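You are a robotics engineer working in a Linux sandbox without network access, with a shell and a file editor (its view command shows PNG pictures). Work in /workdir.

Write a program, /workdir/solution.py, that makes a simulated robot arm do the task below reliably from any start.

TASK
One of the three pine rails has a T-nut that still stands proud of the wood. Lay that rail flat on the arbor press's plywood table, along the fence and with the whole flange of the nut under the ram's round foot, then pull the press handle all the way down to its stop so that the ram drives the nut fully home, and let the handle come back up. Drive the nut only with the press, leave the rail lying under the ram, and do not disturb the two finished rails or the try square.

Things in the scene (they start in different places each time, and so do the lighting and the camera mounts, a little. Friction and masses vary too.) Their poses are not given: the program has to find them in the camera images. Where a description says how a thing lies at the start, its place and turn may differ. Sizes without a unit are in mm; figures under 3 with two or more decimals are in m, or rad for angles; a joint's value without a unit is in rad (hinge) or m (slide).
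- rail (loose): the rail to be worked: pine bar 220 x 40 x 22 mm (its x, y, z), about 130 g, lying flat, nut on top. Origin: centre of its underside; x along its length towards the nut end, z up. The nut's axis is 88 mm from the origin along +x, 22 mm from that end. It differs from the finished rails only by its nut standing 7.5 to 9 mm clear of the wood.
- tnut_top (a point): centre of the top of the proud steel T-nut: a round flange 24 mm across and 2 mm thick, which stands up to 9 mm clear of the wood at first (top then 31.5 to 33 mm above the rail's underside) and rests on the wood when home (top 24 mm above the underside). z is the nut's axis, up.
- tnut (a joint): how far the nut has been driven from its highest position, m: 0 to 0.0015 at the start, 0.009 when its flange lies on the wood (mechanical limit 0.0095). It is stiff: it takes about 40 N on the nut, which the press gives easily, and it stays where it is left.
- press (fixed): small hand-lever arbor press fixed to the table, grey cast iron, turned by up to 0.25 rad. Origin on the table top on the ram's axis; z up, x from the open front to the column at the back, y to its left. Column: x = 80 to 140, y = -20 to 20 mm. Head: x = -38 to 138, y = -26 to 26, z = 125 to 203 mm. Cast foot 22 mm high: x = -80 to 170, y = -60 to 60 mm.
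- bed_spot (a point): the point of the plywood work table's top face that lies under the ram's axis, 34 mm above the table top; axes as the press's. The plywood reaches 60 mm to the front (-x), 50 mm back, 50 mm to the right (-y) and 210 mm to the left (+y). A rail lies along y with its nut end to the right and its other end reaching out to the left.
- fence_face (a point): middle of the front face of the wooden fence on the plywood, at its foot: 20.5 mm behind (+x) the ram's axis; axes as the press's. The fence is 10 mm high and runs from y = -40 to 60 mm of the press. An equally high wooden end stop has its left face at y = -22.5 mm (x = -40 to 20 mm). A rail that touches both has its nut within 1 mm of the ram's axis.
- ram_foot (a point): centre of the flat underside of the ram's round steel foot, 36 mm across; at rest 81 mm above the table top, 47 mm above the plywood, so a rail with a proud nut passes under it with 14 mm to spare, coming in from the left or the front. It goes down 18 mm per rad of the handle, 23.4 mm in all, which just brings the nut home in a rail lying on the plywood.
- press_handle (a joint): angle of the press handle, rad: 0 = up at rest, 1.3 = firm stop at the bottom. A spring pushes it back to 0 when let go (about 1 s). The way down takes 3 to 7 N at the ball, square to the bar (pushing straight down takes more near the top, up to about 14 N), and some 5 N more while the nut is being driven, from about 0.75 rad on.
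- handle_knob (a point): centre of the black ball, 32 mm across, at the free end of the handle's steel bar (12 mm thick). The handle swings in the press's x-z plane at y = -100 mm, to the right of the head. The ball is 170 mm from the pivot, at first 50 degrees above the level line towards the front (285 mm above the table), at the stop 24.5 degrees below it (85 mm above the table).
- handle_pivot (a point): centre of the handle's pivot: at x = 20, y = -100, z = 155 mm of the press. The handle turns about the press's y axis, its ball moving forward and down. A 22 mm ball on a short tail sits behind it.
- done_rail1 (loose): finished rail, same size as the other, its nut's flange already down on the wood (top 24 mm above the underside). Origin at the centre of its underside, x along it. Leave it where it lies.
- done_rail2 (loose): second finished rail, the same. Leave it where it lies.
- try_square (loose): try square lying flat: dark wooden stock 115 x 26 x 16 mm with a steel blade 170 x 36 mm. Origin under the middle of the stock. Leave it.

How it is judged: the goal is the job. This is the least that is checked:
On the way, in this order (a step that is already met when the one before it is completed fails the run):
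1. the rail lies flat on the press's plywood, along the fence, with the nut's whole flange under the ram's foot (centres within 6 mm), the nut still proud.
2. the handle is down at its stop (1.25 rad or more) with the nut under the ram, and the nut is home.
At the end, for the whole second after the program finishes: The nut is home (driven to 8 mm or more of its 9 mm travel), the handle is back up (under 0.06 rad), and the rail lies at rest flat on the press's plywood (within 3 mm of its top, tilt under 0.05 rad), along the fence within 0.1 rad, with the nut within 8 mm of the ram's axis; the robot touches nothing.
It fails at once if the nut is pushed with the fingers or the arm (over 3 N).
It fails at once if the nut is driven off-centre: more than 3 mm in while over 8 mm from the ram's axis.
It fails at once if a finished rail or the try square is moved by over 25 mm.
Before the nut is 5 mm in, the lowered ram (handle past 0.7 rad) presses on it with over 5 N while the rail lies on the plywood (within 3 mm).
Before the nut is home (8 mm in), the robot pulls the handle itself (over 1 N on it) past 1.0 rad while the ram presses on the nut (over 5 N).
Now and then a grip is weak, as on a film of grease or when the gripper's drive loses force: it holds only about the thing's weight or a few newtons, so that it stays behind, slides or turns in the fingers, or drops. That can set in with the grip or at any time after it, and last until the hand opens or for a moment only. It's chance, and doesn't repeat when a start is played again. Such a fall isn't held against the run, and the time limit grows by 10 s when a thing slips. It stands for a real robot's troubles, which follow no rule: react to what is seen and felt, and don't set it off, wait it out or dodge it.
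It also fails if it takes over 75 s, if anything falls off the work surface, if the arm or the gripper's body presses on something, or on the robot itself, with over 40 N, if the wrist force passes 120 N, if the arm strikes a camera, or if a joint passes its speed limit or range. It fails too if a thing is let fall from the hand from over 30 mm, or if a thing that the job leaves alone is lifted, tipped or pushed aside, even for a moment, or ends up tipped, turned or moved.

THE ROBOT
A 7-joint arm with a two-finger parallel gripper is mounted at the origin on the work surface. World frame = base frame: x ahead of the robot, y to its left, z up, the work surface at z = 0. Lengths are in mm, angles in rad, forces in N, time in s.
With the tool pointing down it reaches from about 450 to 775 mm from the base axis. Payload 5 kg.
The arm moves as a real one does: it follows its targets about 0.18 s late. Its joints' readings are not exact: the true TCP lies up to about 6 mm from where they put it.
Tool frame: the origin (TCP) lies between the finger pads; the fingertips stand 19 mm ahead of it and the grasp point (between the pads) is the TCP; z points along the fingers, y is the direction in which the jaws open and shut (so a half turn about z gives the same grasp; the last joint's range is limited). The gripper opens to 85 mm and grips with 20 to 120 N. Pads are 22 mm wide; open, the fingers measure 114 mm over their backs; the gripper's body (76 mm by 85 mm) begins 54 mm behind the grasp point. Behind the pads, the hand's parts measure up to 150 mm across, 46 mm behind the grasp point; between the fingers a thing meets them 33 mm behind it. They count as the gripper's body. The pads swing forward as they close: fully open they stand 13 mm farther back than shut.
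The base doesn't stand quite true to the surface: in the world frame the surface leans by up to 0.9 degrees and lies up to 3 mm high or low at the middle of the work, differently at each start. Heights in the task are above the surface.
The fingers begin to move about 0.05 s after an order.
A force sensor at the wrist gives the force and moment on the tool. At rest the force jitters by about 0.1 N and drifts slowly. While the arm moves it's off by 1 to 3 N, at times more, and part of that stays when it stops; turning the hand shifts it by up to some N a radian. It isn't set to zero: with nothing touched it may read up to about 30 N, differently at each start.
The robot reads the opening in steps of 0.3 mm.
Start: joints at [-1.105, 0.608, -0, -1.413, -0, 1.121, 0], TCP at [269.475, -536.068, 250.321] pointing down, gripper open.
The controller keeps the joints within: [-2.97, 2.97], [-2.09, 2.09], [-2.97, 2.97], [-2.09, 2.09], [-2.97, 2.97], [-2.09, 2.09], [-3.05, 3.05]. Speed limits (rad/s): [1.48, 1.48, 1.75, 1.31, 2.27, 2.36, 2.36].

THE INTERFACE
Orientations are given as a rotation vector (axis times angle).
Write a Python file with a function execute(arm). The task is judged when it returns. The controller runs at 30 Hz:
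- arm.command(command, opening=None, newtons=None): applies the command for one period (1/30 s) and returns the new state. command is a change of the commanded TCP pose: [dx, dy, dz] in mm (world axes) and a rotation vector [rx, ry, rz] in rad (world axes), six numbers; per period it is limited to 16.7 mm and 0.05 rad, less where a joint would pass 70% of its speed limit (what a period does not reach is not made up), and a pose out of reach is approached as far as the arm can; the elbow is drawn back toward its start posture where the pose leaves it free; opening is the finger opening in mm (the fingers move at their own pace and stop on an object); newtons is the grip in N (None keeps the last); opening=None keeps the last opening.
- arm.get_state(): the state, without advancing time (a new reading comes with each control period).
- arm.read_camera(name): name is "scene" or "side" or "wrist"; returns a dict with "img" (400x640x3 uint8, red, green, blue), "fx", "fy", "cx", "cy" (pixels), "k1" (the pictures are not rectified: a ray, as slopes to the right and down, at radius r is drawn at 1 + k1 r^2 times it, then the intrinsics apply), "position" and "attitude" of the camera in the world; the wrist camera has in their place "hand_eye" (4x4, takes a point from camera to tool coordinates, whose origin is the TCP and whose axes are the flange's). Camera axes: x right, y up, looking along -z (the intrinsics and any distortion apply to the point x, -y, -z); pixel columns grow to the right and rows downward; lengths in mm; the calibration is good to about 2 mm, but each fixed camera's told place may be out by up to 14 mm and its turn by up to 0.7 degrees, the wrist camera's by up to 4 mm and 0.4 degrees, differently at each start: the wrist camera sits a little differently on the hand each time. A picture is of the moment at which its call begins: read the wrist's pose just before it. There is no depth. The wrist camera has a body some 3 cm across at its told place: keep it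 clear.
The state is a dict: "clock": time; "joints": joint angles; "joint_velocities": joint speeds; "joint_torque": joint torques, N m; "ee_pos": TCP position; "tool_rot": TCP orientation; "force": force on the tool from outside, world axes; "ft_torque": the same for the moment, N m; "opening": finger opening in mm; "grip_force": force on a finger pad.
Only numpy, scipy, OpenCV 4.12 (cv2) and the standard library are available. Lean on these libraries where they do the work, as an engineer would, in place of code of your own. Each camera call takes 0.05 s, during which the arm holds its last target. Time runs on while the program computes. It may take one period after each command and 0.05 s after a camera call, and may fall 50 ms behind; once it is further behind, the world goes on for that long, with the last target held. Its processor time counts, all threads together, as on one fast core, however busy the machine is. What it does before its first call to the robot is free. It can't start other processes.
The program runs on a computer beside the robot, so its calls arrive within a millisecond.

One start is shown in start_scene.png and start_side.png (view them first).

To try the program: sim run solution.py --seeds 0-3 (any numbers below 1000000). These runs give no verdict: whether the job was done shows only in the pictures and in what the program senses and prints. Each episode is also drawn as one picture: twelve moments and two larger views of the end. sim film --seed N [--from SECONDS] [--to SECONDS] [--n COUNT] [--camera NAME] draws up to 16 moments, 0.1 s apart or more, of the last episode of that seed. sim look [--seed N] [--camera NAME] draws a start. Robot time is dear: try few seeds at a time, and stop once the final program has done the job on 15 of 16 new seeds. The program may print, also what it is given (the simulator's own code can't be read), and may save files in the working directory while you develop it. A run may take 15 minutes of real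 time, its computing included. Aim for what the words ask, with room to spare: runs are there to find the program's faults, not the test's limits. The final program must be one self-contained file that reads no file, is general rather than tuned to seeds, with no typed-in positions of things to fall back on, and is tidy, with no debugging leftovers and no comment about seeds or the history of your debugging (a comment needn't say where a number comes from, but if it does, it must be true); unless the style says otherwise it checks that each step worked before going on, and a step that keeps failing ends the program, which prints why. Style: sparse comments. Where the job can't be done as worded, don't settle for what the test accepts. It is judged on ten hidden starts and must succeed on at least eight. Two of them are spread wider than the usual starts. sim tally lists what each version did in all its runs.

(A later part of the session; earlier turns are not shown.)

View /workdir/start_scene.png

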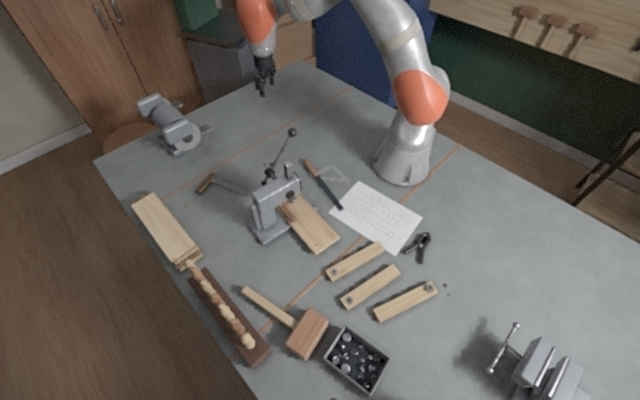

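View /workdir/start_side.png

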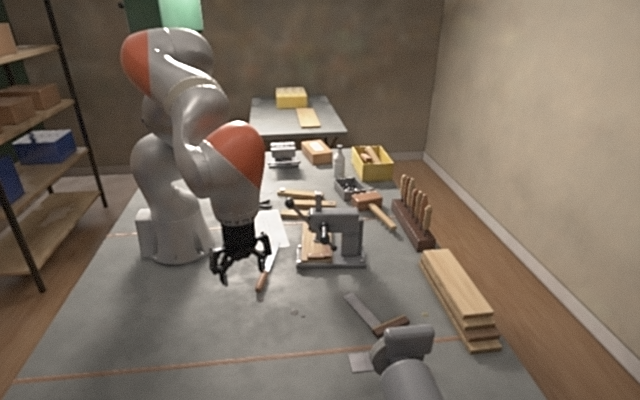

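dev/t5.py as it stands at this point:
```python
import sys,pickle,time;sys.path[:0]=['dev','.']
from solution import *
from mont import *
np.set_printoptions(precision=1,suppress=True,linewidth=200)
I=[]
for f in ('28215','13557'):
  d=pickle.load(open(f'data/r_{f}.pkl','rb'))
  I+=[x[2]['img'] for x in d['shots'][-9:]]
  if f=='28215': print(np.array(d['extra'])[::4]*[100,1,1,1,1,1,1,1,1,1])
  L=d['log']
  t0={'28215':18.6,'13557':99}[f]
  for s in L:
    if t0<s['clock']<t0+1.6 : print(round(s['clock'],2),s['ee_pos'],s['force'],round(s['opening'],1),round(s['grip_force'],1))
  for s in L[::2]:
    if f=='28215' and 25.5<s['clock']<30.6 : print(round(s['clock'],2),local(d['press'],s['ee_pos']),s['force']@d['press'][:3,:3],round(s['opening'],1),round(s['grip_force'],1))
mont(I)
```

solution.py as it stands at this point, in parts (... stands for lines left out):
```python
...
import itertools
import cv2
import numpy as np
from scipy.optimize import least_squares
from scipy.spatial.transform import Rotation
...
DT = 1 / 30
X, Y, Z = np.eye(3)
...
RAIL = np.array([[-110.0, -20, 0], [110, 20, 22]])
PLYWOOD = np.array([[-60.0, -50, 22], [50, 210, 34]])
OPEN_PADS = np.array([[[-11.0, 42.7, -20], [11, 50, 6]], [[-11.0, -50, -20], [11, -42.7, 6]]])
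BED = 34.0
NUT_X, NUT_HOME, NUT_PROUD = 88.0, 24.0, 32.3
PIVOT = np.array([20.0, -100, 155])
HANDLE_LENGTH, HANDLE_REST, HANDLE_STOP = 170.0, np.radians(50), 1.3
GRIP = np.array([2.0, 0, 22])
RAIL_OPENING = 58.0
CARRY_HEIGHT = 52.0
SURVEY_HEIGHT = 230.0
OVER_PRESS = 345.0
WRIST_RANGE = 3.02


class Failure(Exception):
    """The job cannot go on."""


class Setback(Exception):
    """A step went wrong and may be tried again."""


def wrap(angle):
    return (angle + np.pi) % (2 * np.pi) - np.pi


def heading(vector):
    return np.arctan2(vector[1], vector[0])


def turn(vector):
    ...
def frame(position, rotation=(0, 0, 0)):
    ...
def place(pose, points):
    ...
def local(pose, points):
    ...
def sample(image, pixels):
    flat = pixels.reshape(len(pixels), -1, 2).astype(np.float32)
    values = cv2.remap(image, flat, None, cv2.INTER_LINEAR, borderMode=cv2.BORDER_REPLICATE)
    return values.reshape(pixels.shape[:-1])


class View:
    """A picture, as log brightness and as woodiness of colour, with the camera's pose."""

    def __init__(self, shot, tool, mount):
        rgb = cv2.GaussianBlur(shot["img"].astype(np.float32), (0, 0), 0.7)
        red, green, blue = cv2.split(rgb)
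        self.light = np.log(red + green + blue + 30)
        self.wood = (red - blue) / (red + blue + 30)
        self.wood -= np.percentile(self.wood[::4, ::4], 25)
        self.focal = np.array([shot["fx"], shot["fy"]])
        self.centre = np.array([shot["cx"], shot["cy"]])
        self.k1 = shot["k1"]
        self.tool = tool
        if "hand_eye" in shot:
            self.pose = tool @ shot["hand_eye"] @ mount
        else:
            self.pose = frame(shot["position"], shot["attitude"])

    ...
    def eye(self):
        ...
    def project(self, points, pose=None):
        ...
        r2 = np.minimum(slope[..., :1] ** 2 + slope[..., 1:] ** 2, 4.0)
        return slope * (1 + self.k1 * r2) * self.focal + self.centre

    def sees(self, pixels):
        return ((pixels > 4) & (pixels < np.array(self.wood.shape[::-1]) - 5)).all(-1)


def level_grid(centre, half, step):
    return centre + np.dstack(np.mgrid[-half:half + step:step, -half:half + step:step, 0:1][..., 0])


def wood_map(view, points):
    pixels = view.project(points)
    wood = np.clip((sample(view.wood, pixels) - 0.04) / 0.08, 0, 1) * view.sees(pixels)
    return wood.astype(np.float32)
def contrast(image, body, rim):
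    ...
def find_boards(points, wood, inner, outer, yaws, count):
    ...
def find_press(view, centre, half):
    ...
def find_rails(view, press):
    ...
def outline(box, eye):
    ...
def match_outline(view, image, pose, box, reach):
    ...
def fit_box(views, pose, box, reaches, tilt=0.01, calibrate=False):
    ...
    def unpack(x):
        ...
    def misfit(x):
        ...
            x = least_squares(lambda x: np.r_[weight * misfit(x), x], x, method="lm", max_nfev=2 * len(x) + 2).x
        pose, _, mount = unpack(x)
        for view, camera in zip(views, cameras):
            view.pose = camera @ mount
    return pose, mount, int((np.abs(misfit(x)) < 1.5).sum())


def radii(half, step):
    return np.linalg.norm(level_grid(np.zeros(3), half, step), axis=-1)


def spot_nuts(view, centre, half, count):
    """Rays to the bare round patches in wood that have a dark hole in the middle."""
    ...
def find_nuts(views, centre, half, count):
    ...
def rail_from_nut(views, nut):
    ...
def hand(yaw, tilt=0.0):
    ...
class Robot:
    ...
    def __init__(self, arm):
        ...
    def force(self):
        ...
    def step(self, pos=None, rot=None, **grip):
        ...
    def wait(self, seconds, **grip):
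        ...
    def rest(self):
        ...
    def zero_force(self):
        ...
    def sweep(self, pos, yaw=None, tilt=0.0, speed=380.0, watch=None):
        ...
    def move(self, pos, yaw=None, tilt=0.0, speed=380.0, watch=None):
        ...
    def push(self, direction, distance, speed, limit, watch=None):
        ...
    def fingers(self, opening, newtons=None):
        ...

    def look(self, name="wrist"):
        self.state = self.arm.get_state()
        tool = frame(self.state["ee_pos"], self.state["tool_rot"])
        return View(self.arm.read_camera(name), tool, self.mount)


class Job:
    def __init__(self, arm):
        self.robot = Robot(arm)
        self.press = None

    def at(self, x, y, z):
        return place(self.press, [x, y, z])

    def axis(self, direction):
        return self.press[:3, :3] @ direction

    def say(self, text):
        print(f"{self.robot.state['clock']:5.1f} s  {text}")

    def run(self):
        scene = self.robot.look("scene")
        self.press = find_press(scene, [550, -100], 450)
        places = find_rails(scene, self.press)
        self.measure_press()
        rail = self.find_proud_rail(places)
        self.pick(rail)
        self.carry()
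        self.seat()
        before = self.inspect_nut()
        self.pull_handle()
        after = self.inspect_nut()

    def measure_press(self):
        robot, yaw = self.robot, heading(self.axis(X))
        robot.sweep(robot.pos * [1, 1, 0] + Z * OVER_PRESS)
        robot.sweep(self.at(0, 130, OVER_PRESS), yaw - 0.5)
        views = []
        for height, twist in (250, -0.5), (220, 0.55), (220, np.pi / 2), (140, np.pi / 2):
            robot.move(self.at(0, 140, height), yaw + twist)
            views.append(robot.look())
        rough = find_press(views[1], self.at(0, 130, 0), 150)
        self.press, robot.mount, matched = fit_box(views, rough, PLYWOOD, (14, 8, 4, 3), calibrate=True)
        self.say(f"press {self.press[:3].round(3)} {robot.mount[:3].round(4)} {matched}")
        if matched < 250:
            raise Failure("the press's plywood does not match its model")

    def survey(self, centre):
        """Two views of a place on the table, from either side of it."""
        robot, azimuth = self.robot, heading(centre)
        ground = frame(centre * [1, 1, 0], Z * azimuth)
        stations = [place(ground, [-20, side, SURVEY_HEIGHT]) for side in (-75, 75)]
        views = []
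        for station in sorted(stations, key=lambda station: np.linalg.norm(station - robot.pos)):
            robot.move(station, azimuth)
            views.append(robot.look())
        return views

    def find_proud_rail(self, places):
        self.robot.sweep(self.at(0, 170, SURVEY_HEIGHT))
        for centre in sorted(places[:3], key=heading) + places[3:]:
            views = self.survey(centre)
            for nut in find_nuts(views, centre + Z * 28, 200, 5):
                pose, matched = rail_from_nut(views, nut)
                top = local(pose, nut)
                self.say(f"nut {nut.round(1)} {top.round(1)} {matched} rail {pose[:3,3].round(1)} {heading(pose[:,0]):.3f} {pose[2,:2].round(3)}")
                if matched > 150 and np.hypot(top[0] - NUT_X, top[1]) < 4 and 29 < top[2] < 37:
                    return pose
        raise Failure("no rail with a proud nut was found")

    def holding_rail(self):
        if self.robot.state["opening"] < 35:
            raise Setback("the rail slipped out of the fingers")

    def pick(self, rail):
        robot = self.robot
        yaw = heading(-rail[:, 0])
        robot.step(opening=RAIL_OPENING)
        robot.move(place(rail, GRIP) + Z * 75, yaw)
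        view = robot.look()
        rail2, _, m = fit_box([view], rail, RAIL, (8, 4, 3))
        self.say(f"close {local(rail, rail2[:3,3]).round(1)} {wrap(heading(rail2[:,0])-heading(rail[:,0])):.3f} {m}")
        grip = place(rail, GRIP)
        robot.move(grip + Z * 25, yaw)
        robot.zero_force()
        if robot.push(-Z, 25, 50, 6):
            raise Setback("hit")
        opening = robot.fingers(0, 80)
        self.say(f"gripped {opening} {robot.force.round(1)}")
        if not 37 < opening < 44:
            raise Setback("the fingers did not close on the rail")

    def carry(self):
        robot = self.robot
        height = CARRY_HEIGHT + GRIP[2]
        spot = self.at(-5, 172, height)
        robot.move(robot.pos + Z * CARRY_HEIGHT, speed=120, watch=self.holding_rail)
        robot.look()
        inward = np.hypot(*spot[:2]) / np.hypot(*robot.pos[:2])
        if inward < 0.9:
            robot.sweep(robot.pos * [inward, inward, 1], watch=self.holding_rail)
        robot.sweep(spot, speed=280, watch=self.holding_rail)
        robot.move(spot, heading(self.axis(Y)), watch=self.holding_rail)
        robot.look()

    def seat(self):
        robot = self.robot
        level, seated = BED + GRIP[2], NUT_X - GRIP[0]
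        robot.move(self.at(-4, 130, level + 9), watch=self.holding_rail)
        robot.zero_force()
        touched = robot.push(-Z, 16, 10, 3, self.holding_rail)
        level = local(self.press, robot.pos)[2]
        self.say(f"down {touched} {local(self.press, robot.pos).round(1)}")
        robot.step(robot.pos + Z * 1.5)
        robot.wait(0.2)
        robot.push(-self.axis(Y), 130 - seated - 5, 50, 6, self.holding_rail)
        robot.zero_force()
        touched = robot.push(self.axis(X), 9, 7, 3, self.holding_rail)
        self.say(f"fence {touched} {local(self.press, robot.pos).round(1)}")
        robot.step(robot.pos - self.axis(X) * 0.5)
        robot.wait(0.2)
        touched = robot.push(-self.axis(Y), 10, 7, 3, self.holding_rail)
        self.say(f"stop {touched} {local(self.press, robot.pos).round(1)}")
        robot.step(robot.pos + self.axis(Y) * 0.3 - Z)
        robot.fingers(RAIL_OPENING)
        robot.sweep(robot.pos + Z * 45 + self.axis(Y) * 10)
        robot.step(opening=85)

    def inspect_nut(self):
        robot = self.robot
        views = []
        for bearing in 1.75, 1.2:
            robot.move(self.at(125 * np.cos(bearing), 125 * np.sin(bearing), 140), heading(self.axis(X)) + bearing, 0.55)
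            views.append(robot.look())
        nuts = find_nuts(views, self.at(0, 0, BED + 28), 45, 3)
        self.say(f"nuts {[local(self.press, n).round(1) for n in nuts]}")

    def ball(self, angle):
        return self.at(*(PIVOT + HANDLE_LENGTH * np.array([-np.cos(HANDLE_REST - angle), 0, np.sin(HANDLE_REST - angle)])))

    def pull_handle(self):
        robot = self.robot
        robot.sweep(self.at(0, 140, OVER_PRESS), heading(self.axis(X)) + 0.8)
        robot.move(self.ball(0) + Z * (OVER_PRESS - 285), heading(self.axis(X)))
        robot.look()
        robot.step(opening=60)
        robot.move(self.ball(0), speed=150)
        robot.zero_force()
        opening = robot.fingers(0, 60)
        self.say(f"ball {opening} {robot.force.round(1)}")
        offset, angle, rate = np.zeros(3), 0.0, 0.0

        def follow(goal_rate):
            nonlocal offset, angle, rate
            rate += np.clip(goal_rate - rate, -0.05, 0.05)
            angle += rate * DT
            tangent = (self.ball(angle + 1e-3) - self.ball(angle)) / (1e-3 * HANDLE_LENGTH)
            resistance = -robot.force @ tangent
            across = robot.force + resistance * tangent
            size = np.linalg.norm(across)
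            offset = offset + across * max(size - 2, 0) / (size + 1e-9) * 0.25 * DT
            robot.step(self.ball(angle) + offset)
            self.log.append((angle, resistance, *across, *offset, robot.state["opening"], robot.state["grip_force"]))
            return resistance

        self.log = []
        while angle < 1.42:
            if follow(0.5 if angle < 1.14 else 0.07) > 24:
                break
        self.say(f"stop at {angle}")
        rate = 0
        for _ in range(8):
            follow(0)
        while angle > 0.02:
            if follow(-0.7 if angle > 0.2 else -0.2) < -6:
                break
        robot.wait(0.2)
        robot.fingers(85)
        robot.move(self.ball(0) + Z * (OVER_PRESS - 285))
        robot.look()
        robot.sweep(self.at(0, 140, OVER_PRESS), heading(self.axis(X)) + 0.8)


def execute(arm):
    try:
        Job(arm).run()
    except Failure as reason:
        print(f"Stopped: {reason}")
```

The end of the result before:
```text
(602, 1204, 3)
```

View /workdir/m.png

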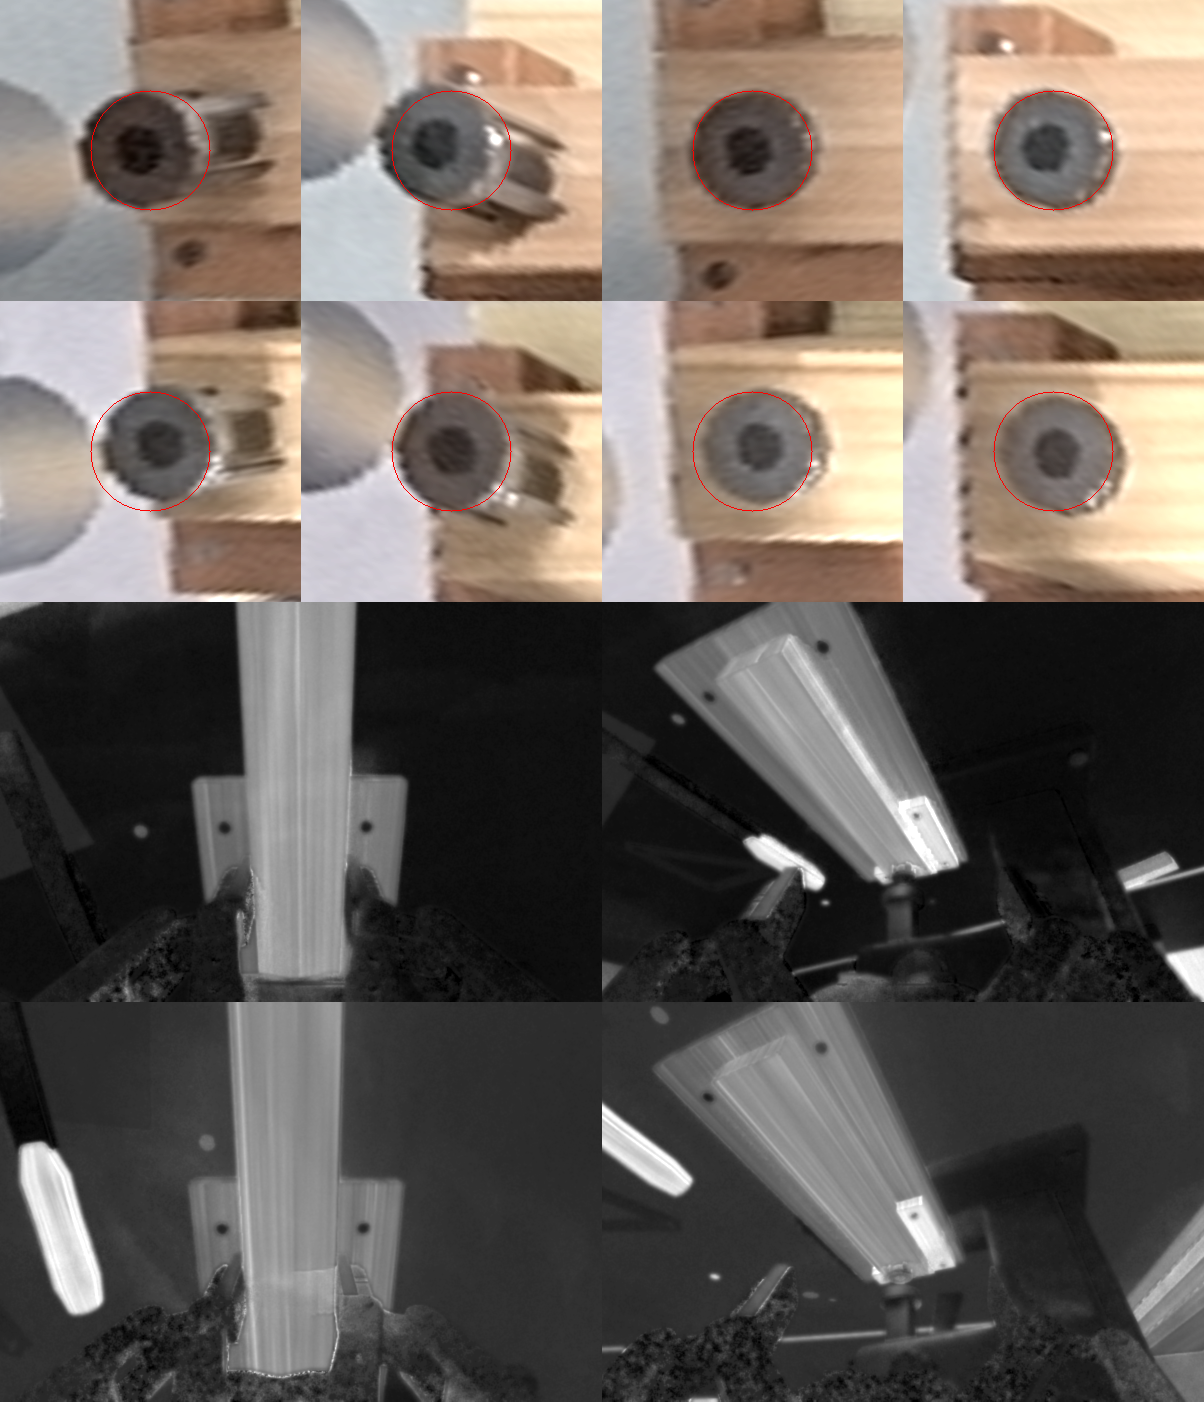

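```bash
cd /workdir; cp solution.py dev/v1.py; python3 - <<'E'
s=open('solution.py').read()
def sub(a,b):
    global s
    assert s.count(a)==1,a
    s=s.replace(a,b)
def between(a,b,new):
    global s
    i=s.index(a);j=s.index(b) if b else len(s)
    s=s[:i]+new+s[j:]
between('GRIP = np','class Failure','''GRIP = np.array([2.0, 0, 22])  # TCP in the rail's frame, close to its centre of mass
GRIP_FORCE = 45.0
RAIL_OPENING = 58.0
CARRY_HEIGHT = 52.0
SURVEY_HEIGHT = 260.0
OVER_PRESS = 345.0
WRIST_RANGE = 3.02
TRIES = 4


''')
sub('''class Setback(Exception):
    """A step went wrong and may be tried again."""
''','''class Setback(Exception):
    """A step went wrong and may be tried again."""


class Shifted(Setback):
    """The rail is still held, but has moved in the fingers."""
''')
sub('as log brightness and as woodiness of colour, with','as log brightness, woodiness and redness, with')
sub('''        self.focal =''','''        self.red = (red - green) / (red + green + 30)
        self.focal =''')
sub('''

def level_grid''','''
    def dim_plywood(self, plywood_red):
        """Make the rail's redder pine stand out from the plywood."""
        self.wood = np.clip(self.wood, 0, 0.1) * (1 + np.clip((self.red - plywood_red) / 0.02, 0, 1))


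def level_grid''')
between('def radii(','def hand(','''def ring_spot(view, centre, half, inner, outer):
    """Middle of the dark round spot near centre, from the radii just inside and outside its edge."""
    step = 0.4
    points = level_grid(centre, half + outer[1], step)
    r = np.linalg.norm(level_grid(np.zeros(3), outer[1], step), axis=-1)
    score = contrast(sample(view.light, view.project(points)),
                     (r >= outer[0]) & (r <= outer[1]), (r >= inner[0]) & (r <= inner[1]))
    score[np.linalg.norm(points - centre, axis=-1) > half] = -1
    best = np.unravel_index(score.argmax(), score.shape)
    return points[best], score[best]


def spot_nuts(view, centre, half):
    """Rays to the things that have a nut's dark hole and a flange's rim round it."""
    step, margin = 1.25, 13
    points = level_grid(centre, half + margin * step, step)
    pixels = view.project(points)
    light, wood = sample(view.light, pixels), sample(view.wood, pixels)
    size = len(points) - 2 * margin

    def ring(image, radius, angle):
        i, j = margin + np.rint(radius / step * np.array([np.cos(angle), np.sin(angle)])).astype(int)
        return image[i:i + size, j:j + size]

    hole = rim = 0
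    for angle in np.arange(16) * np.pi / 8:
        hole += np.minimum(ring(light, 7.5, angle) - ring(light, 2, angle), 0.15) / 0.15 / 16
        edge = (np.abs(ring(light, 15, angle) - ring(light, 9.5, angle))
                + 3 * (ring(wood, 15, angle) - ring(wood, 9.5, angle)))
        rim += np.clip(edge, 0, 0.25) / 0.25 / 16
    score = np.minimum(hole, rim) * ring(view.sees(pixels), 0, 0)
    points, rays = ring(points, 0, 0), []
    while len(rays) < 12 and score.max() > 0.55:
        i, j = np.unravel_index(score.argmax(), score.shape)
        ray = ring_spot(view, points[i, j], 3, (0, 4), (5.5, 9))[0] - view.eye
        rays.append((score[i, j], ray / np.linalg.norm(ray)))
        score[max(i - 14, 0):i + 15, max(j - 14, 0):j + 15] = 0
    return rays


def find_nuts(views, centre, half):
    """Tops of the nuts that both views show, the clearest first."""
    nuts = []
    for (score_a, a), (score_b, b) in itertools.product(*(spot_nuts(view, centre, half) for view in views)):
        s, t = np.linalg.lstsq(np.c_[a, -b], views[1].eye - views[0].eye, rcond=None)[0]
        p, q = views[0].eye + s * a, views[1].eye + t * b
        if np.linalg.norm(p - q) < 4 and abs(p[2] - centre[2]) < 50 and score_a + score_b > 1.4:
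            nuts.append((score_a + score_b, (p + q) / 2))
    return [nut for _, nut in sorted(nuts, key=lambda nut: -nut[0])]


def rail_at(nut, yaw, pitch=0.0, top=NUT_PROUD):
    return frame(nut, Z * yaw) @ frame(np.zeros(3), Y * pitch) @ frame([-NUT_X, 0, -top])


def rail_from_nut(views, nut, pitches):
    """Pose of a rail that would carry this nut: the strip that is most wooden, with least wood beside it."""
    yaws = np.arange(0, 2 * np.pi, 0.025)
    strip = np.array([[(x, y, z) for y, z in ((-31, 11), (-15, 22), (15, 22), (31, 11))]
                      for x in np.arange(-105, 106, 10.0)])
    turns = Rotation.from_rotvec(yaws[:, None] * Z).as_matrix()
    scores = []
    for pitch in pitches:
        points = nut + np.einsum("kij,mnj->kmni", turns, place(rail_at(np.zeros(3), 0, pitch), strip))
        wood = sum(np.clip(sample(view.wood, view.project(points)), 0, 0.2) for view in views)
        scores.append((wood @ [-1, 2, 2, -1]).sum(1) - abs(pitch))
    i, j = np.unravel_index(np.argmax(scores), np.shape(scores))
    return rail_at(nut, yaws[j], pitches[i])


def tail_rise(view):
    """How far the held rail's tail stands above its place in the hand, judged by its apparent width."""
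    rises = np.arange(-30, 31.0)
    edges = np.array([[(x, y, RAIL[1, 2] - GRIP[2]) for y in (-22, -18, 18, 22)] for x in np.arange(55, 90, 2.0)])
    points = edges - Z * rises[:, None, None, None]
    wood = sample(view.wood, view.project(place(view.tool, points))).mean(1)
    fall = np.minimum(wood[:, 1] - wood[:, 0], wood[:, 2] - wood[:, 3])
    weight = np.maximum(fall - 0.8 * fall.max(), 0)
    return weight @ rises / weight.sum() if fall.max() > 0.06 else None


''')
between('class Job:',None,'''class Job:
    def __init__(self, arm):
        self.robot = Robot(arm)
        self.press = None
        self.plywood_red = None
        self.first_rise, self.last_glance = None, 0.0

    def at(self, x, y, z):
        return place(self.press, [x, y, z])

    def axis(self, direction):
        return self.press[:3, :3] @ direction

    def bearing(self, angle):
        return heading(self.axis(X)) + angle

    def say(self, text):
        print(f"{self.robot.state['clock']:5.1f} s  {text}")

    def run(self):
        scene = self.robot.look("scene")
        self.press = find_press(scene, [550, -100], 450)
        places = find_rails(scene, self.press)
        self.measure_press()
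        nut = self.load_press(self.find_proud_rail(places))
        self.drive_nut(nut)

    def measure_press(self):
        robot = self.robot
        robot.sweep(robot.pos * [1, 1, 0] + Z * OVER_PRESS)
        robot.sweep(self.at(0, 140, OVER_PRESS), self.bearing(-0.5))
        for _ in range(2):
            views = []
            for height, angle in (260, -0.5), (220, 0.55), (220, np.pi / 2), (140, np.pi / 2):
                robot.move(self.at(0, 140, height), self.bearing(angle))
                views.append(robot.look())
            rough = find_press(views[1], self.at(0, 130, 0), 150)
            self.press, mount, matched = fit_box(views, rough, PLYWOOD, (14, 8, 4, 3), calibrate=True)
            robot.sweep(self.at(0, 170, SURVEY_HEIGHT))
            if matched > 300:
                robot.mount = mount
                patch = views[2].project(level_grid(self.at(-5, 130, BED), 35, 2.0))
                self.plywood_red = np.median(sample(views[2].red, patch))
                self.say(f"press at {self.press[:3, 3].round(1)}, turned {self.bearing(0):.3f}")
                return
        raise Failure("the press's plywood does not match its model")

    def survey(self, centre, shift=0.0):
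        """Two views of a place on the table, from either side of it and clear of the press."""
        robot, azimuth = self.robot, heading(centre)
        radius = np.clip(np.hypot(*centre[:2]) - 25 + shift, 400, 750)
        stations = place(frame(np.zeros(3), Z * azimuth), [[radius, side, SURVEY_HEIGHT] for side in (-85, 85)])
        stations += self.axis(Y) * max(140 - local(self.press, stations)[:, 1].min(), 0)
        views = []
        for station in sorted(stations, key=lambda station: np.linalg.norm(station - robot.pos)):
            robot.move(station, azimuth)
            views.append(robot.look())
        return views

    def find_proud_rail(self, places):
        for shift in 0, -40:
            for centre in sorted(places[:3], key=heading) + places[3:]:
                views = self.survey(centre, shift)
                for nut in find_nuts(views, centre + Z * 28, 160):
                    rough = rail_from_nut(views, nut, [0.0]) @ frame(Z * 4)
                    rail, _, matched = fit_box(views, rough, RAIL, (10, 5, 3))
                    top = local(rail, nut)
                    if matched > 140 and np.hypot(top[0] - NUT_X, top[1]) < 4:
                        self.say(f"rail at {rail[:3, 3].round()}, its nut {top[2] - NUT_HOME:.1f} mm proud")
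                        if 29 < top[2] < 38:
                            return rail
        raise Failure("no rail with a proud nut was found")

    def find_rail_again(self, centre):
        """Look for the rail round where it was lost; it may lie on the plywood or lean on something."""
        robot = self.robot
        robot.step(opening=85)
        clear = self.axis(Y) * max(140 - local(self.press, robot.pos)[1], 0)
        robot.sweep(robot.pos + Z * 50 + clear, tilt=robot.tilt)
        for shift in 0, -60, 60:
            views = self.survey(centre, shift)
            nuts = find_nuts(views, centre * [1, 1, 0] + Z * 48, 220)
            for view in views:
                view.dim_plywood(self.plywood_red)
            for nut in sorted(nuts, key=lambda nut: -nut[2]):
                rough = rail_from_nut(views, nut, np.arange(-4, 5) * 0.08)
                rail, _, matched = fit_box(views, rough, RAIL, (8, 5, 3), tilt=0.1)
                top, raised = local(rail, nut), local(self.press, nut)[2] > 45
                self.say(f"DBG {local(self.press, nut).round(1)} {top.round(1)} {matched} {rough[2,0]:.2f} {rail[2,0]:.2f} {heading(rough[:,0]):.2f} {heading(rail[:,0]):.2f}")
                if matched > 100 and np.hypot(top[0] - NUT_X, top[1]) < 6 and 28.5 < top[2] < 39:
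                    return rail
                if raised and self.is_wooden(views, rough):
                    return rough
        raise Failure("the rail was not found lying nut up")

    @staticmethod
    def is_wooden(views, rail):
        middle = place(rail, [[(x, 0, RAIL[1, 2]) for x in np.arange(-100, 60, 5.0)]])
        return all(np.mean(sample(view.wood, view.project(middle)) > 0.08) > 0.75 for view in views)

    def load_press(self, rail):
        """Get the rail under the ram; returns where its nut is seen, in the press's frame."""
        for attempt in range(TRIES):
            try:
                self.pick(rail, careful=attempt > 0)
                if not self.lies_along_fence(rail):
                    self.carry()
                felt = self.seat()
            except Setback as reason:
                self.say(reason)
                rail = self.find_rail_again(np.array(self.robot.state["ee_pos"]))
                continue
            nut = self.inspect_nut()
            if nut is None and felt:
                return None
            if nut is None:
                self.say("the nut is not under the ram")
                rail = self.find_rail_again(self.at(0, 130, 0))
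            elif np.hypot(*nut[:2]) < (5 if felt else 3.5):
                self.say(f"rail in place, nut at {nut.round(1)}")
                return nut
            else:
                self.say(f"the nut is off the ram's axis, at {nut.round(1)}")
                rail = self.press @ rail_at([nut[0], nut[1], BED + NUT_PROUD], -np.pi / 2)
        raise Failure("the rail could not be laid under the ram")

    def lies_along_fence(self, rail):
        x, y, z = local(self.press, rail[:3, 3])
        return -30 < x < 15 and y < 190 and abs(z - BED) < 6 and -rail[:3, 0] @ self.axis(Y) > np.cos(0.2)

    def holding_rail(self):
        if self.robot.state["opening"] < 35:
            raise Setback("the rail slipped out of the fingers")

    def holding_level(self):
        self.holding_rail()
        if self.robot.state["clock"] > self.last_glance + 0.35:
            self.last_glance = self.robot.state["clock"]
            rise = tail_rise(self.robot.look())
            self.dbg.append(None if rise is None else round(rise))
            if rise is not None and abs(rise - self.first_rise) > 7:
                raise Shifted("the rail moved in the fingers")

    def pick(self, rail, careful):
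        robot = self.robot
        grip, up = place(rail, GRIP), rail[:3, 2]
        yaw, tilt = heading(-rail[:, 0]), np.arcsin(rail[2, 0])
        if abs(tilt) < 0.05:
            tilt, up = 0.0, Z
        if self.lies_along_fence(rail):
            grip += self.axis(Y) * max(NUT_X - GRIP[0] - local(self.press, grip)[1], 0)
        robot.step(opening=RAIL_OPENING + 6 * careful)
        robot.sweep(grip + up * 85 + self.axis(Y) * max(130 - local(self.press, grip)[1], 0), yaw, tilt)
        robot.move(grip + up * 22, yaw, tilt, speed=200)
        robot.zero_force()
        if robot.push(-up, 22, 14 if careful else 40, 6):
            if (robot.pos - grip) @ up > 9:
                raise Setback("the fingers met something beside the rail")
            robot.push(up, 5, 40, 20)
        opening = robot.fingers(0, GRIP_FORCE)
        if not 36 < opening < 44:
            raise Setback("the fingers did not close on the rail")
        self.first_rise = tail_rise(robot.look()) or 0.0
        self.dbg = [self.first_rise]

    def carry(self):
        """Take the rail, low down, to over the plywood and turn it there, its tail to the left."""
        robot = self.robot
        start = robot.pos
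        height = CARRY_HEIGHT + GRIP[2]
        rise = max(height - local(self.press, start)[2], 16) + 80 * abs(robot.tilt)
        try:
            robot.move(start + Z * rise, speed=120, watch=self.holding_level)
            self.holding_level()
        except Shifted:
            self.put_down(robot.pos[2] - start[2] + 2)
            raise
        try:
            self.travel(height, self.holding_level)
        except Shifted:
            robot.sweep(robot.pos + Z * 40, watch=self.holding_rail)
            self.travel(height + 40, self.holding_rail)
            self.put_down(CARRY_HEIGHT + 40 - BED + 4)
            raise
        finally:
            self.say(f"DBG {self.dbg}")

    def travel(self, height, watch):
        robot, spot = self.robot, self.at(-5, 172, height)
        inward = np.hypot(*spot[:2]) / np.hypot(*robot.pos[:2])
        if inward < 0.88:
            robot.sweep(robot.pos * [inward, inward, 1], watch=watch)
        robot.sweep(spot, speed=330, watch=watch)
        robot.sweep(spot, self.bearing(np.pi / 2), watch=watch)

    def put_down(self, depth):
        self.robot.rest()
        self.robot.zero_force()
        self.robot.push(-Z, depth, 25, 8, self.holding_rail)
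        self.robot.fingers(RAIL_OPENING)

    def seat(self):
        """Lower the rail to the plywood, slide it to the fence and the end stop, let go; True if both were felt."""
        robot, watch = self.robot, self.holding_rail
        level, seated = BED + GRIP[2], NUT_X - GRIP[0]
        _, y, z = local(self.press, robot.pos)
        y = np.clip(y, seated + 6, 130)
        robot.move(self.at(-4, y, max(z, level + 5)), self.bearing(np.pi / 2), speed=150, watch=watch)
        robot.zero_force()
        above = local(self.press, robot.pos)[2] - level
        if not (above > 8 and robot.push(-Z, above - 6, 25, 4, watch)):
            robot.push(-Z, local(self.press, robot.pos)[2] - level + 5, 8, 3, watch)
        self.say(f"DBG down {local(self.press, robot.pos).round(1)}")
        if local(self.press, robot.pos)[2] > level + 6.5:
            self.put_down(15)
            raise Setback("the rail met the plywood too soon")
        robot.step(robot.pos + self.axis(Z) * 1.5)
        robot.wait(0.15)
        if robot.push(-self.axis(Y), y - seated - 5, 40, 6, watch):
            robot.push(self.axis(Y), 25, 60, 20, watch)
            robot.fingers(RAIL_OPENING)
            raise Setback("the rail caught on the way in")
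        robot.zero_force()
        fence = robot.push(self.axis(X), 9, 7, 3, watch)
        self.say(f"DBG fence {fence} {local(self.press, robot.pos).round(1)}")
        robot.step(robot.pos - self.axis(X) * 0.5)
        robot.wait(0.2)
        stop = robot.push(-self.axis(Y), 10, 7, 3, watch)
        self.say(f"DBG stop {stop} {local(self.press, robot.pos).round(1)}")
        x, y, _ = local(self.press, robot.pos)
        robot.step(robot.pos + self.axis(Y) * 0.3 - Z)
        robot.fingers(RAIL_OPENING)
        robot.sweep(robot.pos + Z * 45 + self.axis(Y) * 10)
        return fence and stop and abs(x) < 4.5 and abs(y - seated) < 4.5

    def inspect_nut(self):
        """Top of the nut near the ram in the press's frame, seen from the left; None if it is not there."""
        robot = self.robot
        robot.step(opening=85)
        views = []
        for angle in 1.72, 1.17:
            robot.move(self.at(125 * np.cos(angle), 125 * np.sin(angle), 140), self.bearing(angle), 0.55)
            views.append(robot.look())
        press, _, matched = fit_box(views, self.press, PLYWOOD, (6, 3), tilt=0.005)
        nuts = find_nuts(views, self.at(0, 15, BED + 28), 45)
        self.say(f"DBG {matched} {[local(self.press, n).round(1) for n in nuts]} {[local(press, n).round(1) for n in nuts]}")
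        nuts = [local(press if matched > 120 else self.press, nut) for nut in nuts]
        return next((nut for nut in nuts if 52 < nut[2] < 74), None)

    def drive_nut(self, before):
        robot = self.robot
        proud = BED + NUT_PROUD if before is None else before[2]
        for _ in range(TRIES):
            robot.sweep(self.at(0, 150, OVER_PRESS), self.bearing(0.8))
            robot.move(self.over_ball(), self.bearing(0))
            if not any(self.pull_handle() for _ in range(TRIES)):
                raise Failure("the handle could not be pulled to its stop")
            if self.sight_ball() is None:
                raise Failure("the handle did not come back up")
            if robot.state["clock"] > 67:
                self.say("handle pulled to its stop and back up; no time left to look at the nut")
                return
            robot.sweep(self.at(0, 150, OVER_PRESS), self.bearing(0.8))
            nut = self.inspect_nut()
            if nut is None:
                raise Failure("the nut is not to be seen under the ram")
            self.say(f"the nut went in by {proud - nut[2]:.1f} mm")
            if proud - nut[2] > 5 or nut[2] < BED + NUT_HOME + 2:
                return
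        raise Failure("the nut does not go home")

    def ball(self, angle):
        slope = HANDLE_REST - angle
        return place(self.press, PIVOT + HANDLE_LENGTH * np.array([-np.cos(slope), 0, np.sin(slope)]))

    def over_ball(self):
        return self.ball(0) + Z * 60

    def sight_ball(self):
        """How far the raised handle's ball is from its expected place; None if it is not seen there."""
        for _ in range(4):
            ball, darkness = ring_spot(self.robot.look(), self.ball(0), 10, (11, 15), (18, 21))
            self.say(f"DBG ball {(ball - self.ball(0)).round(1)} {darkness:.2f}")
            if darkness > 0.15 and np.linalg.norm(ball - self.ball(0)) < 9:
                return ball - self.ball(0)
            self.robot.wait(0.3)
        return None

    def pull_handle(self):
        """From over the ball: grip it, take it down to the stop and back up. True if the stop was felt."""
        robot = self.robot
        offset = self.sight_ball()
        offset = np.zeros(3) if offset is None else offset
        robot.step(opening=65)
        robot.move(self.ball(0) + offset, speed=150)
        robot.zero_force()
        held = 26 < robot.fingers(0, GRIP_FORCE) < 36
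        self.say(f"DBG grip {robot.state['opening']} {robot.force.round(1)}")
        angle = rate = 0.0
        self.log = []

        def follow(goal_rate):
            """One period along the arc, giving way to forces across it; returns the force against the pull."""
            nonlocal offset, angle, rate
            rate += np.clip(goal_rate - rate, -0.05, 0.05)
            angle += rate * DT
            tangent = (self.ball(angle + 1e-3) - self.ball(angle)) / (1e-3 * HANDLE_LENGTH)
            across = robot.force - (robot.force @ tangent) * tangent
            offset = offset + across * (1 - 2 / max(np.linalg.norm(across), 2)) * 0.3 * DT
            robot.step(self.ball(angle) + offset)
            self.log.append((angle, -robot.force @ tangent, *across, *offset, robot.state["opening"], robot.state["grip_force"]))
            return -robot.force @ tangent

        resisted = False
        while held and not resisted and angle < HANDLE_STOP + 0.07:
            resisted = follow(0.5 if angle < HANDLE_STOP - 0.15 else 0.06) > (20 if rate < 0.1 else 35)
            held = robot.state["opening"] > 25
        stopped = held and resisted and angle > HANDLE_STOP - 0.035
        self.say(f"handle at its stop ({angle:.2f} rad)" if stopped else f"the pull failed at {angle:.2f} rad")
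        release = 0.03 + max(angle - HANDLE_STOP, 0) * stopped
        angle, rate = angle - 0.2 * rate, 0.0
        if stopped:
            for _ in range(6):
                follow(0)
        else:
            robot.step(opening=65)
        while angle > release:
            follow(-0.8 if angle > release + 0.2 else -0.2)
            if robot.state["opening"] < 25:
                robot.step(opening=65)
        robot.wait(0.15)
        robot.fingers(85)
        robot.move(self.over_ball())
        return stopped


def execute(arm):
    try:
        Job(arm).run()
    except Failure as reason:
        print(f"Stopped: {reason}")
''')
open('solution.py','w').write(s)
E
cat > dev/t7.py <<'E'
import sys,pickle,time;sys.path[:0]=['dev','.']
from solution import *
np.set_printoptions(precision=1,suppress=True,linewidth=200)
for f in ('28215','13557'):
  d=pickle.load(open(f'data/r_{f}.pkl','rb'));P=d['press']
  V=[View(c,frame(s['ee_pos'],s['tool_rot']),d['mount']) for n,s,c in d['shots']]
  for k in (-6,-2):
    vs=V[k:][:2];c=place(P,[0,15,62])
    print([[round(float(s),2) for s,_ in spot_nuts(v,c,45)] for v in vs])
    P2,_,m=fit_box(vs,P,PLYWOOD,(6,3),tilt=.005)
    print(m,[(local(P,n),local(P2,n)) for n in find_nuts(vs,c,45)])
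  for k in range(5,len(V)-9,2):
    vs=V[k:k+2];c=(vs[0].tool[:3,3]+vs[1].tool[:3,3])/2*[1,1,0]+Z*28;t=time.time()
    print([[round(float(s),2) for s,_ in spot_nuts(v,c,220)] for v in vs],time.time()-t)
    for n in find_nuts(vs,c,220):
        r,_,m=fit_box(vs,rail_from_nut(vs,n,[0])@frame(Z*4),RAIL,(10,5,3));print(n,local(r,n),m)
  print([tail_rise(V[k]) for k in(-8,-7)],[(local(P,p),s) for p,s in[ring_spot(V[k],place(P,[-89.3,-100,285.2]),10,(11,15),(18,21)) for k in (-4,-3)]])
E
python3 dev/t7.py
```

```text
[[1.0, 0.87], [1.0, 0.74, 0.66, 0.63, 0.56]]
281 [(array([ 0.1, -0.9, 66.9]), array([ 1.3,  0. , 66.8])), (array([-1. ,  5.1, 59. ]), array([ 0.2,  5.9, 58.9])), (array([ 10.5, -60.4,  32.9]), array([ 12.4, -59.4,  33. ]))]
[[1.0], [1.0, 0.67, 0.61]]
281 [(array([ 0.1, -0.1, 58.5]), array([ 1. ,  0.7, 58. ]))]
[[1.0, 0.95, 0.91, 0.89, 0.85, 0.83, 0.81, 0.77, 0.76, 0.73, 0.72, 0.71], [1.0, 0.87, 0.87, 0.86, 0.83, 0.8, 0.79, 0.78, 0.78, 0.77, 0.75, 0.68]] 0.30559706687927246
[537.6 108.3  28.9] [87.6  0.2 23. ] 243
[315.7 324.3  27.2] [88.5 16.4 27.4] 4
[334.9 325.8   2.2] [87.5  3.  28. ] 4
[218.7 -72.8  47.6] [88.   0.  28.3] 0
[[1.0, 1.0, 1.0, 0.87, 0.85, 0.85, 0.83, 0.81, 0.81, 0.8, 0.8, 0.77], [1.0, 1.0, 1.0, 0.97, 0.96, 0.89, 0.85, 0.84, 0.82, 0.82, 0.82, 0.81]] 0.24568748474121094
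[539.5 106.9  29.6] [88.3  0.9 25.2] 241
[580.9 383.9  31. ] [89.1 -0.8 26.7] 226
[628.  103.2  37.7] [87.3  0.6 34. ] 253
[np.float64(-2.4347430845650377), np.float64(-2.302452498430927)] [(array([-92.2, -97.2, 285.2]), np.float32(1.0094019)), (array([-92.2, -97.2, 285.2]), np.float32(1.0182472))]
[[1.0, 0.71, 0.66], [1.0, 0.81]]
214 [(array([-0.5, -1.4, 64.6]), array([ 1.6, -0. , 64.7])), (array([-26. , -55.8,  17.4]), array([-23.3, -54.7,  17.5])), (array([ 0.7,  6.6, 57.9]), array([ 2.9,  7.9, 57.9]))]
[[1.0, 0.75], [1.0]]
212 [(array([-0. , -1.6, 56.3]), array([ 1.6, -0.1, 55.7]))]
[[1.0, 1.0, 0.82, 0.79, 0.71, 0.67, 0.65, 0.65, 0.6, 0.57, 0.57, 0.56], [1.0, 1.0, 0.85, 0.8, 0.78, 0.77, 0.74, 0.72, 0.7, 0.68, 0.66, 0.65]] 0.2282729148864746
[386.5 298.1  34.4] [86.8 -1.3 34.2] 246
[453.9 449.5  25. ] [88.6 -1.3 25.2] 250
[290.1 224.4  20.7] [87.9  8.6 20.2] 13
[286.2 173.5  12.4] [86.5 -9.6 26.8] 13
[283.7 233.6  -9.9] [87.6 12.9 25.2] 13
[278.2 197.9   3.8] [86.3 -9.3 22.3] 16
[np.float64(-4.403579137042155), np.float64(-4.90910961051111)] [(array([-87.6, -99. , 285.2]), np.float32(0.5213266)), (array([-87.6, -99. , 285.2]), np.float32(0.52498007))]
```

```bash
cd /workdir; sed -i 's/score.max() > 0.55/score.max() > 0.72/; s/score_a + score_b > 1.4/score_a + score_b > 1.7/' solution.py; cat solution.py dev/harness.py > dev/run.py; sim run dev/run.py --seeds 2-7
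```

```text
seed 2: ran (51.22 s, 0.75 s of it while the program computed)
  peaks (forces smoothed over 0.04 s; joint_speed as a share of its limit): {'wrist_N': 27.67, 'joint_speed': 0.68}
  printed:
     10.2 s  press at [ 518.2 -233.8   -3.1], turned -0.142
     13.3 s  rail at [522. 116.   3.], its nut -1.6 mm proud
     13.3 s  rail at [511. 272.   5.], its nut 5.7 mm proud
     20.1 s  DBG [np.float64(-4.689641298809118), -5, -5, -5, -5, -5, None, -5, -5]
     22.8 s  DBG down [ -3.9 129.9  59.2]
     25.1 s  DBG fence True [ 0.6 90.9 60.7]
     26.7 s  DBG stop True [ 0.1 83.4 60.7]
     31.4 s  DBG 250 [array([-0.2, -1.1, 67. ])] [array([ 1.1,  0.4, 66.5])]
     31.4 s  rail in place, nut at [ 1.1  0.4 66.5]
     34.2 s  DBG ball [-2.6  1.8  0. ] 0.75
     36.3 s  DBG grip 29.835 [-2.5 -2.4  5.5]
     40.6 s  handle at its stop (1.33 rad)
     44.3 s  DBG ball [-2.6  1.8  0. ] 0.75
     49.9 s  DBG 249 [array([-0.1, -0.4, 58.7])] [array([ 0.7,  0.9, 57.7])]
     49.9 s  the nut went in by 8.8 mm
    saved 16224
seed 3: ran (70.24 s, 0.78 s of it while the program computed)
  peaks (forces smoothed over 0.04 s; joint_speed as a share of its limit): {'wrist_N': 29.74, 'joint_speed': 0.68}
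  printed:
      9.9 s  press at [ 547.8 -321.1   -3.6], turned -0.065
     12.8 s  rail at [396.  65.  -1.], its nut 0.8 mm proud
     16.0 s  rail at [507. 255.   4.], its nut 5.2 mm proud
     27.2 s  DBG [np.float64(-6.71944544146746), -7, -7, -8, -7, -10, -7, None, None, None, None, None, -9, -3, -7, -9]
     29.3 s  DBG down [ -4.  130.   62.9]
     30.7 s  the rail met the plywood too soon
     35.0 s  DBG [-3.7 44.1 69. ] [89.9 -1.3 25.2] 140 0.08 0.15 -1.66 -1.63
     42.1 s  DBG down [ -4.  129.   60.2]
     44.3 s  DBG fence True [-0.1 91.  61.7]
     45.6 s  DBG stop True [-0.6 85.1 61.7]
     50.4 s  DBG 262 [array([-0.7, -1.6, 65.9])] [array([ 1.1, -0.4, 65.8])]
     50.4 s  rail in place, nut at [ 1.1 -0.4 65.8]
     53.2 s  DBG ball [-5.   1.4  0. ] 1.02
     55.2 s  DBG grip 29.835 [-1.4 -4.6  3.8]
     59.6 s  handle at its stop (1.33 rad)
     63.3 s  DBG ball [-5.   1.4  0. ] 1.01
     68.9 s  DBG 264 [array([-0.2, -0.9, 58.2])] [array([ 1.1,  0.1, 57.7])]
     68.9 s  the nut went in by 8.0 mm
    saved 4642
seed 4: ran (50.77 s, 0.72 s of it while the program computed)
  peaks (forces smoothed over 0.04 s; joint_speed as a share of its limit): {'wrist_N': 28.25, 'joint_speed': 0.68}
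  printed:
     10.2 s  press at [ 549.7 -233.     2.1], turned -0.205
     13.4 s  rail at [479. 233.   4.], its nut 8.6 mm proud
     19.9 s  DBG [np.float64(-5.363965377837362), -5, -6, -6, -6, -6, -6, -6, -6, -6]
     22.6 s  DBG down [ -3.9 130.1  59.2]
     24.9 s  DBG fence True [ 0.5 91.1 60.7]
     26.2 s  DBG stop True [-0.  85.4 60.7]
     30.9 s  DBG 235 [array([ 0.2,  0.7, 67.4])] [array([ 1.6,  1.4, 66.1])]
     30.9 s  rail in place, nut at [ 1.6  1.4 66.1]
     33.7 s  DBG ball [-1.4  3.4  0. ] 0.75
     35.8 s  DBG grip 29.835 [-2.5 -1.8  5.2]
     40.1 s  handle at its stop (1.33 rad)
     43.8 s  DBG ball [-1.4  3.4  0. ] 0.75
     49.4 s  DBG 237 [array([-0.2, -0.3, 59. ])] [array([ 0.8,  0.3, 57.3])]
     49.4 s  the nut went in by 8.8 mm
    saved 14465
seed 5: ran (53.65 s, 0.78 s of it while the program computed)
  peaks (forces smoothed over 0.04 s; joint_speed as a share of its limit): {'wrist_N': 29.03, 'joint_speed': 0.68}
  printed:
     10.2 s  press at [ 585.5 -240.2   -2.8], turned -0.106
     13.4 s  rail at [405. 182.   4.], its nut -1.8 mm proud
     13.4 s  rail at [565. 189.   3.], its nut 8.2 mm proud
     22.9 s  DBG [np.float64(-4.654653726003139), -4, -5, -5, -6, -6, None, None, None, -8, -5, -7, -9]
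     25.6 s  DBG down [ -4.  129.9  58.6]
     28.1 s  DBG fence True [ 1.4 90.9 60.1]
     29.1 s  DBG stop True [ 0.9 87.6 60.1]
     33.8 s  DBG 254 [array([-2. , -4.9, 63.6])] [array([-0.6, -3.6, 63.9])]
     33.8 s  rail in place, nut at [-0.6 -3.6 63.9]
     36.6 s  DBG ball [0.6 1.  0. ] 0.88
     38.7 s  DBG grip 29.835 [-2.3 -4.8  4.5]
     43.0 s  handle at its stop (1.33 rad)
     46.7 s  DBG ball [0.6 1.  0. ] 0.89
     52.3 s  DBG 255 [array([-0.1, -1.5, 56. ])] [array([ 0.9, -0.6, 55.8])]
     52.3 s  the nut went in by 8.1 mm
    saved 14403
seed 6: ran (72.83 s, 0.93 s of it while the program computed)
  peaks (forces smoothed over 0.04 s; joint_speed as a share of its limit): {'wrist_N': 94.35, 'joint_speed': 0.69}
  printed:
     10.6 s  press at [653.9 -90.1   1.2], turned -0.062
     13.7 s  rail at [498. 159.  11.], its nut 0.3 mm proud
     13.7 s  rail at [464. 304.   5.], its nut -0.5 mm proud
     16.2 s  rail at [447. 427.   4.], its nut -0.5 mm proud
     16.2 s  rail at [499. 158.   5.], its nut 6.3 mm proud
     30.6 s  DBG [np.float64(1.1602223402626655), 1, 1, 1, 1, -9]
     30.6 s  the rail moved in the fingers
     35.6 s  DBG [-7.4 87.3 66.9] [85.3 -2.7 29.4] 136 0.00 -0.01 -1.63 -1.61
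     42.1 s  DBG down [ -4.  130.   60.6]
     44.5 s  DBG fence True [ 1.3 91.  62.1]
     46.4 s  DBG stop False [ 0.8 81.  62.1]
     51.2 s  DBG 244 [array([-1.2, -3. , 66. ])] [array([ 0.1, -2.7, 66. ])]
     51.2 s  rail in place, nut at [ 0.1 -2.7 66. ]
     54.1 s  DBG ball [-1.8 -9.8  0. ] 0.25
     54.4 s  DBG ball [-1.8 -9.8  0. ] 0.25
     54.8 s  DBG ball [-1.8 -9.8  0. ] 0.25
     55.1 s  DBG ball [-1.8 -9.8  0. ] 0.25
     57.4 s  DBG grip 45.135 [-35.4 -77.1  39.1]
     57.4 s  the pull failed at 0.00 rad
     59.1 s  DBG ball [-1.8 -9.8  0. ] 0.25
     59.4 s  DBG ball [-1.8 -9.8  0. ] 0.25
     59.8 s  DBG ball [-1.8 -9.8  0. ] 0.24
     60.1 s  DBG ball [-1.8 -9.8  0. ] 0.25
     61.9 s  DBG grip 45.135 [-36.  -76.8  40.2]
     61.9 s  the pull failed at 0.00 rad
     63.2 s  DBG ball [-1.8 -9.8  0. ] 0.25
     63.6 s  DBG ball [-1.8 -9.8  0. ] 0.25
     63.9 s  DBG ball [-1.8 -9.8  0. ] 0.25
     64.3 s  DBG ball [-1.8 -9.8  0. ] 0.25
     66.1 s  DBG grip 45.39 [-37.1 -76.1  41.5]
     66.1 s  the pull failed at 0.00 rad
     67.4 s  DBG ball [-1.8 -9.8  0. ] 0.24
     67.7 s  DBG ball [-1.8 -9.8  0. ] 0.24
     68.1 s  DBG ball [-1.8 -9.8  0. ] 0.24
     68.4 s  DBG ball [-1.8 -9.8  0. ] 0.24
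     70.2 s  DBG grip 45.39 [-36.1 -76.8  40.4]
     70.2 s  the pull failed at 0.00 rad
    Stopped: the handle could not be pulled to its stop
    saved 17646
seed 7: ran (71.16 s, 0.89 s of it while the program computed)
  peaks (forces smoothed over 0.04 s; joint_speed as a share of its limit): {'wrist_N': 26.92, 'joint_speed': 0.7}
  printed:
     10.2 s  press at [ 494.9 -190.1   -0.9], turned 0.010
     13.4 s  rail at [348. 223.   4.], its nut -0.3 mm proud
     13.4 s  rail at [515. 322.  -3.], its nut 17.7 mm proud
     13.4 s  rail at [503. 157.   5.], its nut -0.4 mm proud
     16.4 s  rail at [351. 221.   3.], its nut 3.3 mm proud
     16.4 s  rail at [518. 317.  -0.], its nut 14.6 mm proud
     19.0 s  rail at [350. 223.   3.], its nut 3.2 mm proud
     28.3 s  rail at [349. 223.   5.], its nut 0.4 mm proud
     28.3 s  rail at [504. 157.   5.], its nut 0.2 mm proud
     31.3 s  rail at [352. 222.   3.], its nut 2.8 mm proud
     31.3 s  rail at [518. 318.   1.], its nut 13.6 mm proud
     40.2 s  DBG [np.float64(6.424152133025748), 6, 5, 3, 3, 3, None, 9, 3, 3, 2]
     43.7 s  DBG down [ -3.9 129.9  52.9]
     46.0 s  DBG fence True [ 0.2 90.9 54.4]
     47.1 s  DBG stop True [-0.3 86.5 54.4]
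     51.7 s  DBG 254 [array([-0.7, -5.9, 64.9])] [array([ 1.2, -4.5, 64.3])]
     51.7 s  rail in place, nut at [ 1.2 -4.5 64.3]
     54.6 s  DBG ball [-5.4  1.   0. ] 0.87
     56.6 s  DBG grip 29.835 [-2.3 -2.4  5.6]
     60.9 s  handle at its stop (1.33 rad)
     64.7 s  DBG ball [-5.4  1.   0. ] 0.87
     69.8 s  DBG 251 [array([-0.7, -0.3, 58.9])] [array([ 0.6,  1. , 57.6])]
     69.8 s  the nut went in by 6.7 mm
    saved 11636
seed 2 drawn, picture: /workdir/pics/film_16_2.png
seed 3 drawn, picture: /workdir/pics/film_16_3.png
seed 4 drawn, picture: /workdir/pics/film_16_4.png
seed 5 drawn, picture: /workdir/pics/film_16_5.png
seed 6 drawn, picture: /workdir/pics/film_16_6.png
seed 7 drawn, picture: /workdir/pics/film_16_7.png
6 run
```

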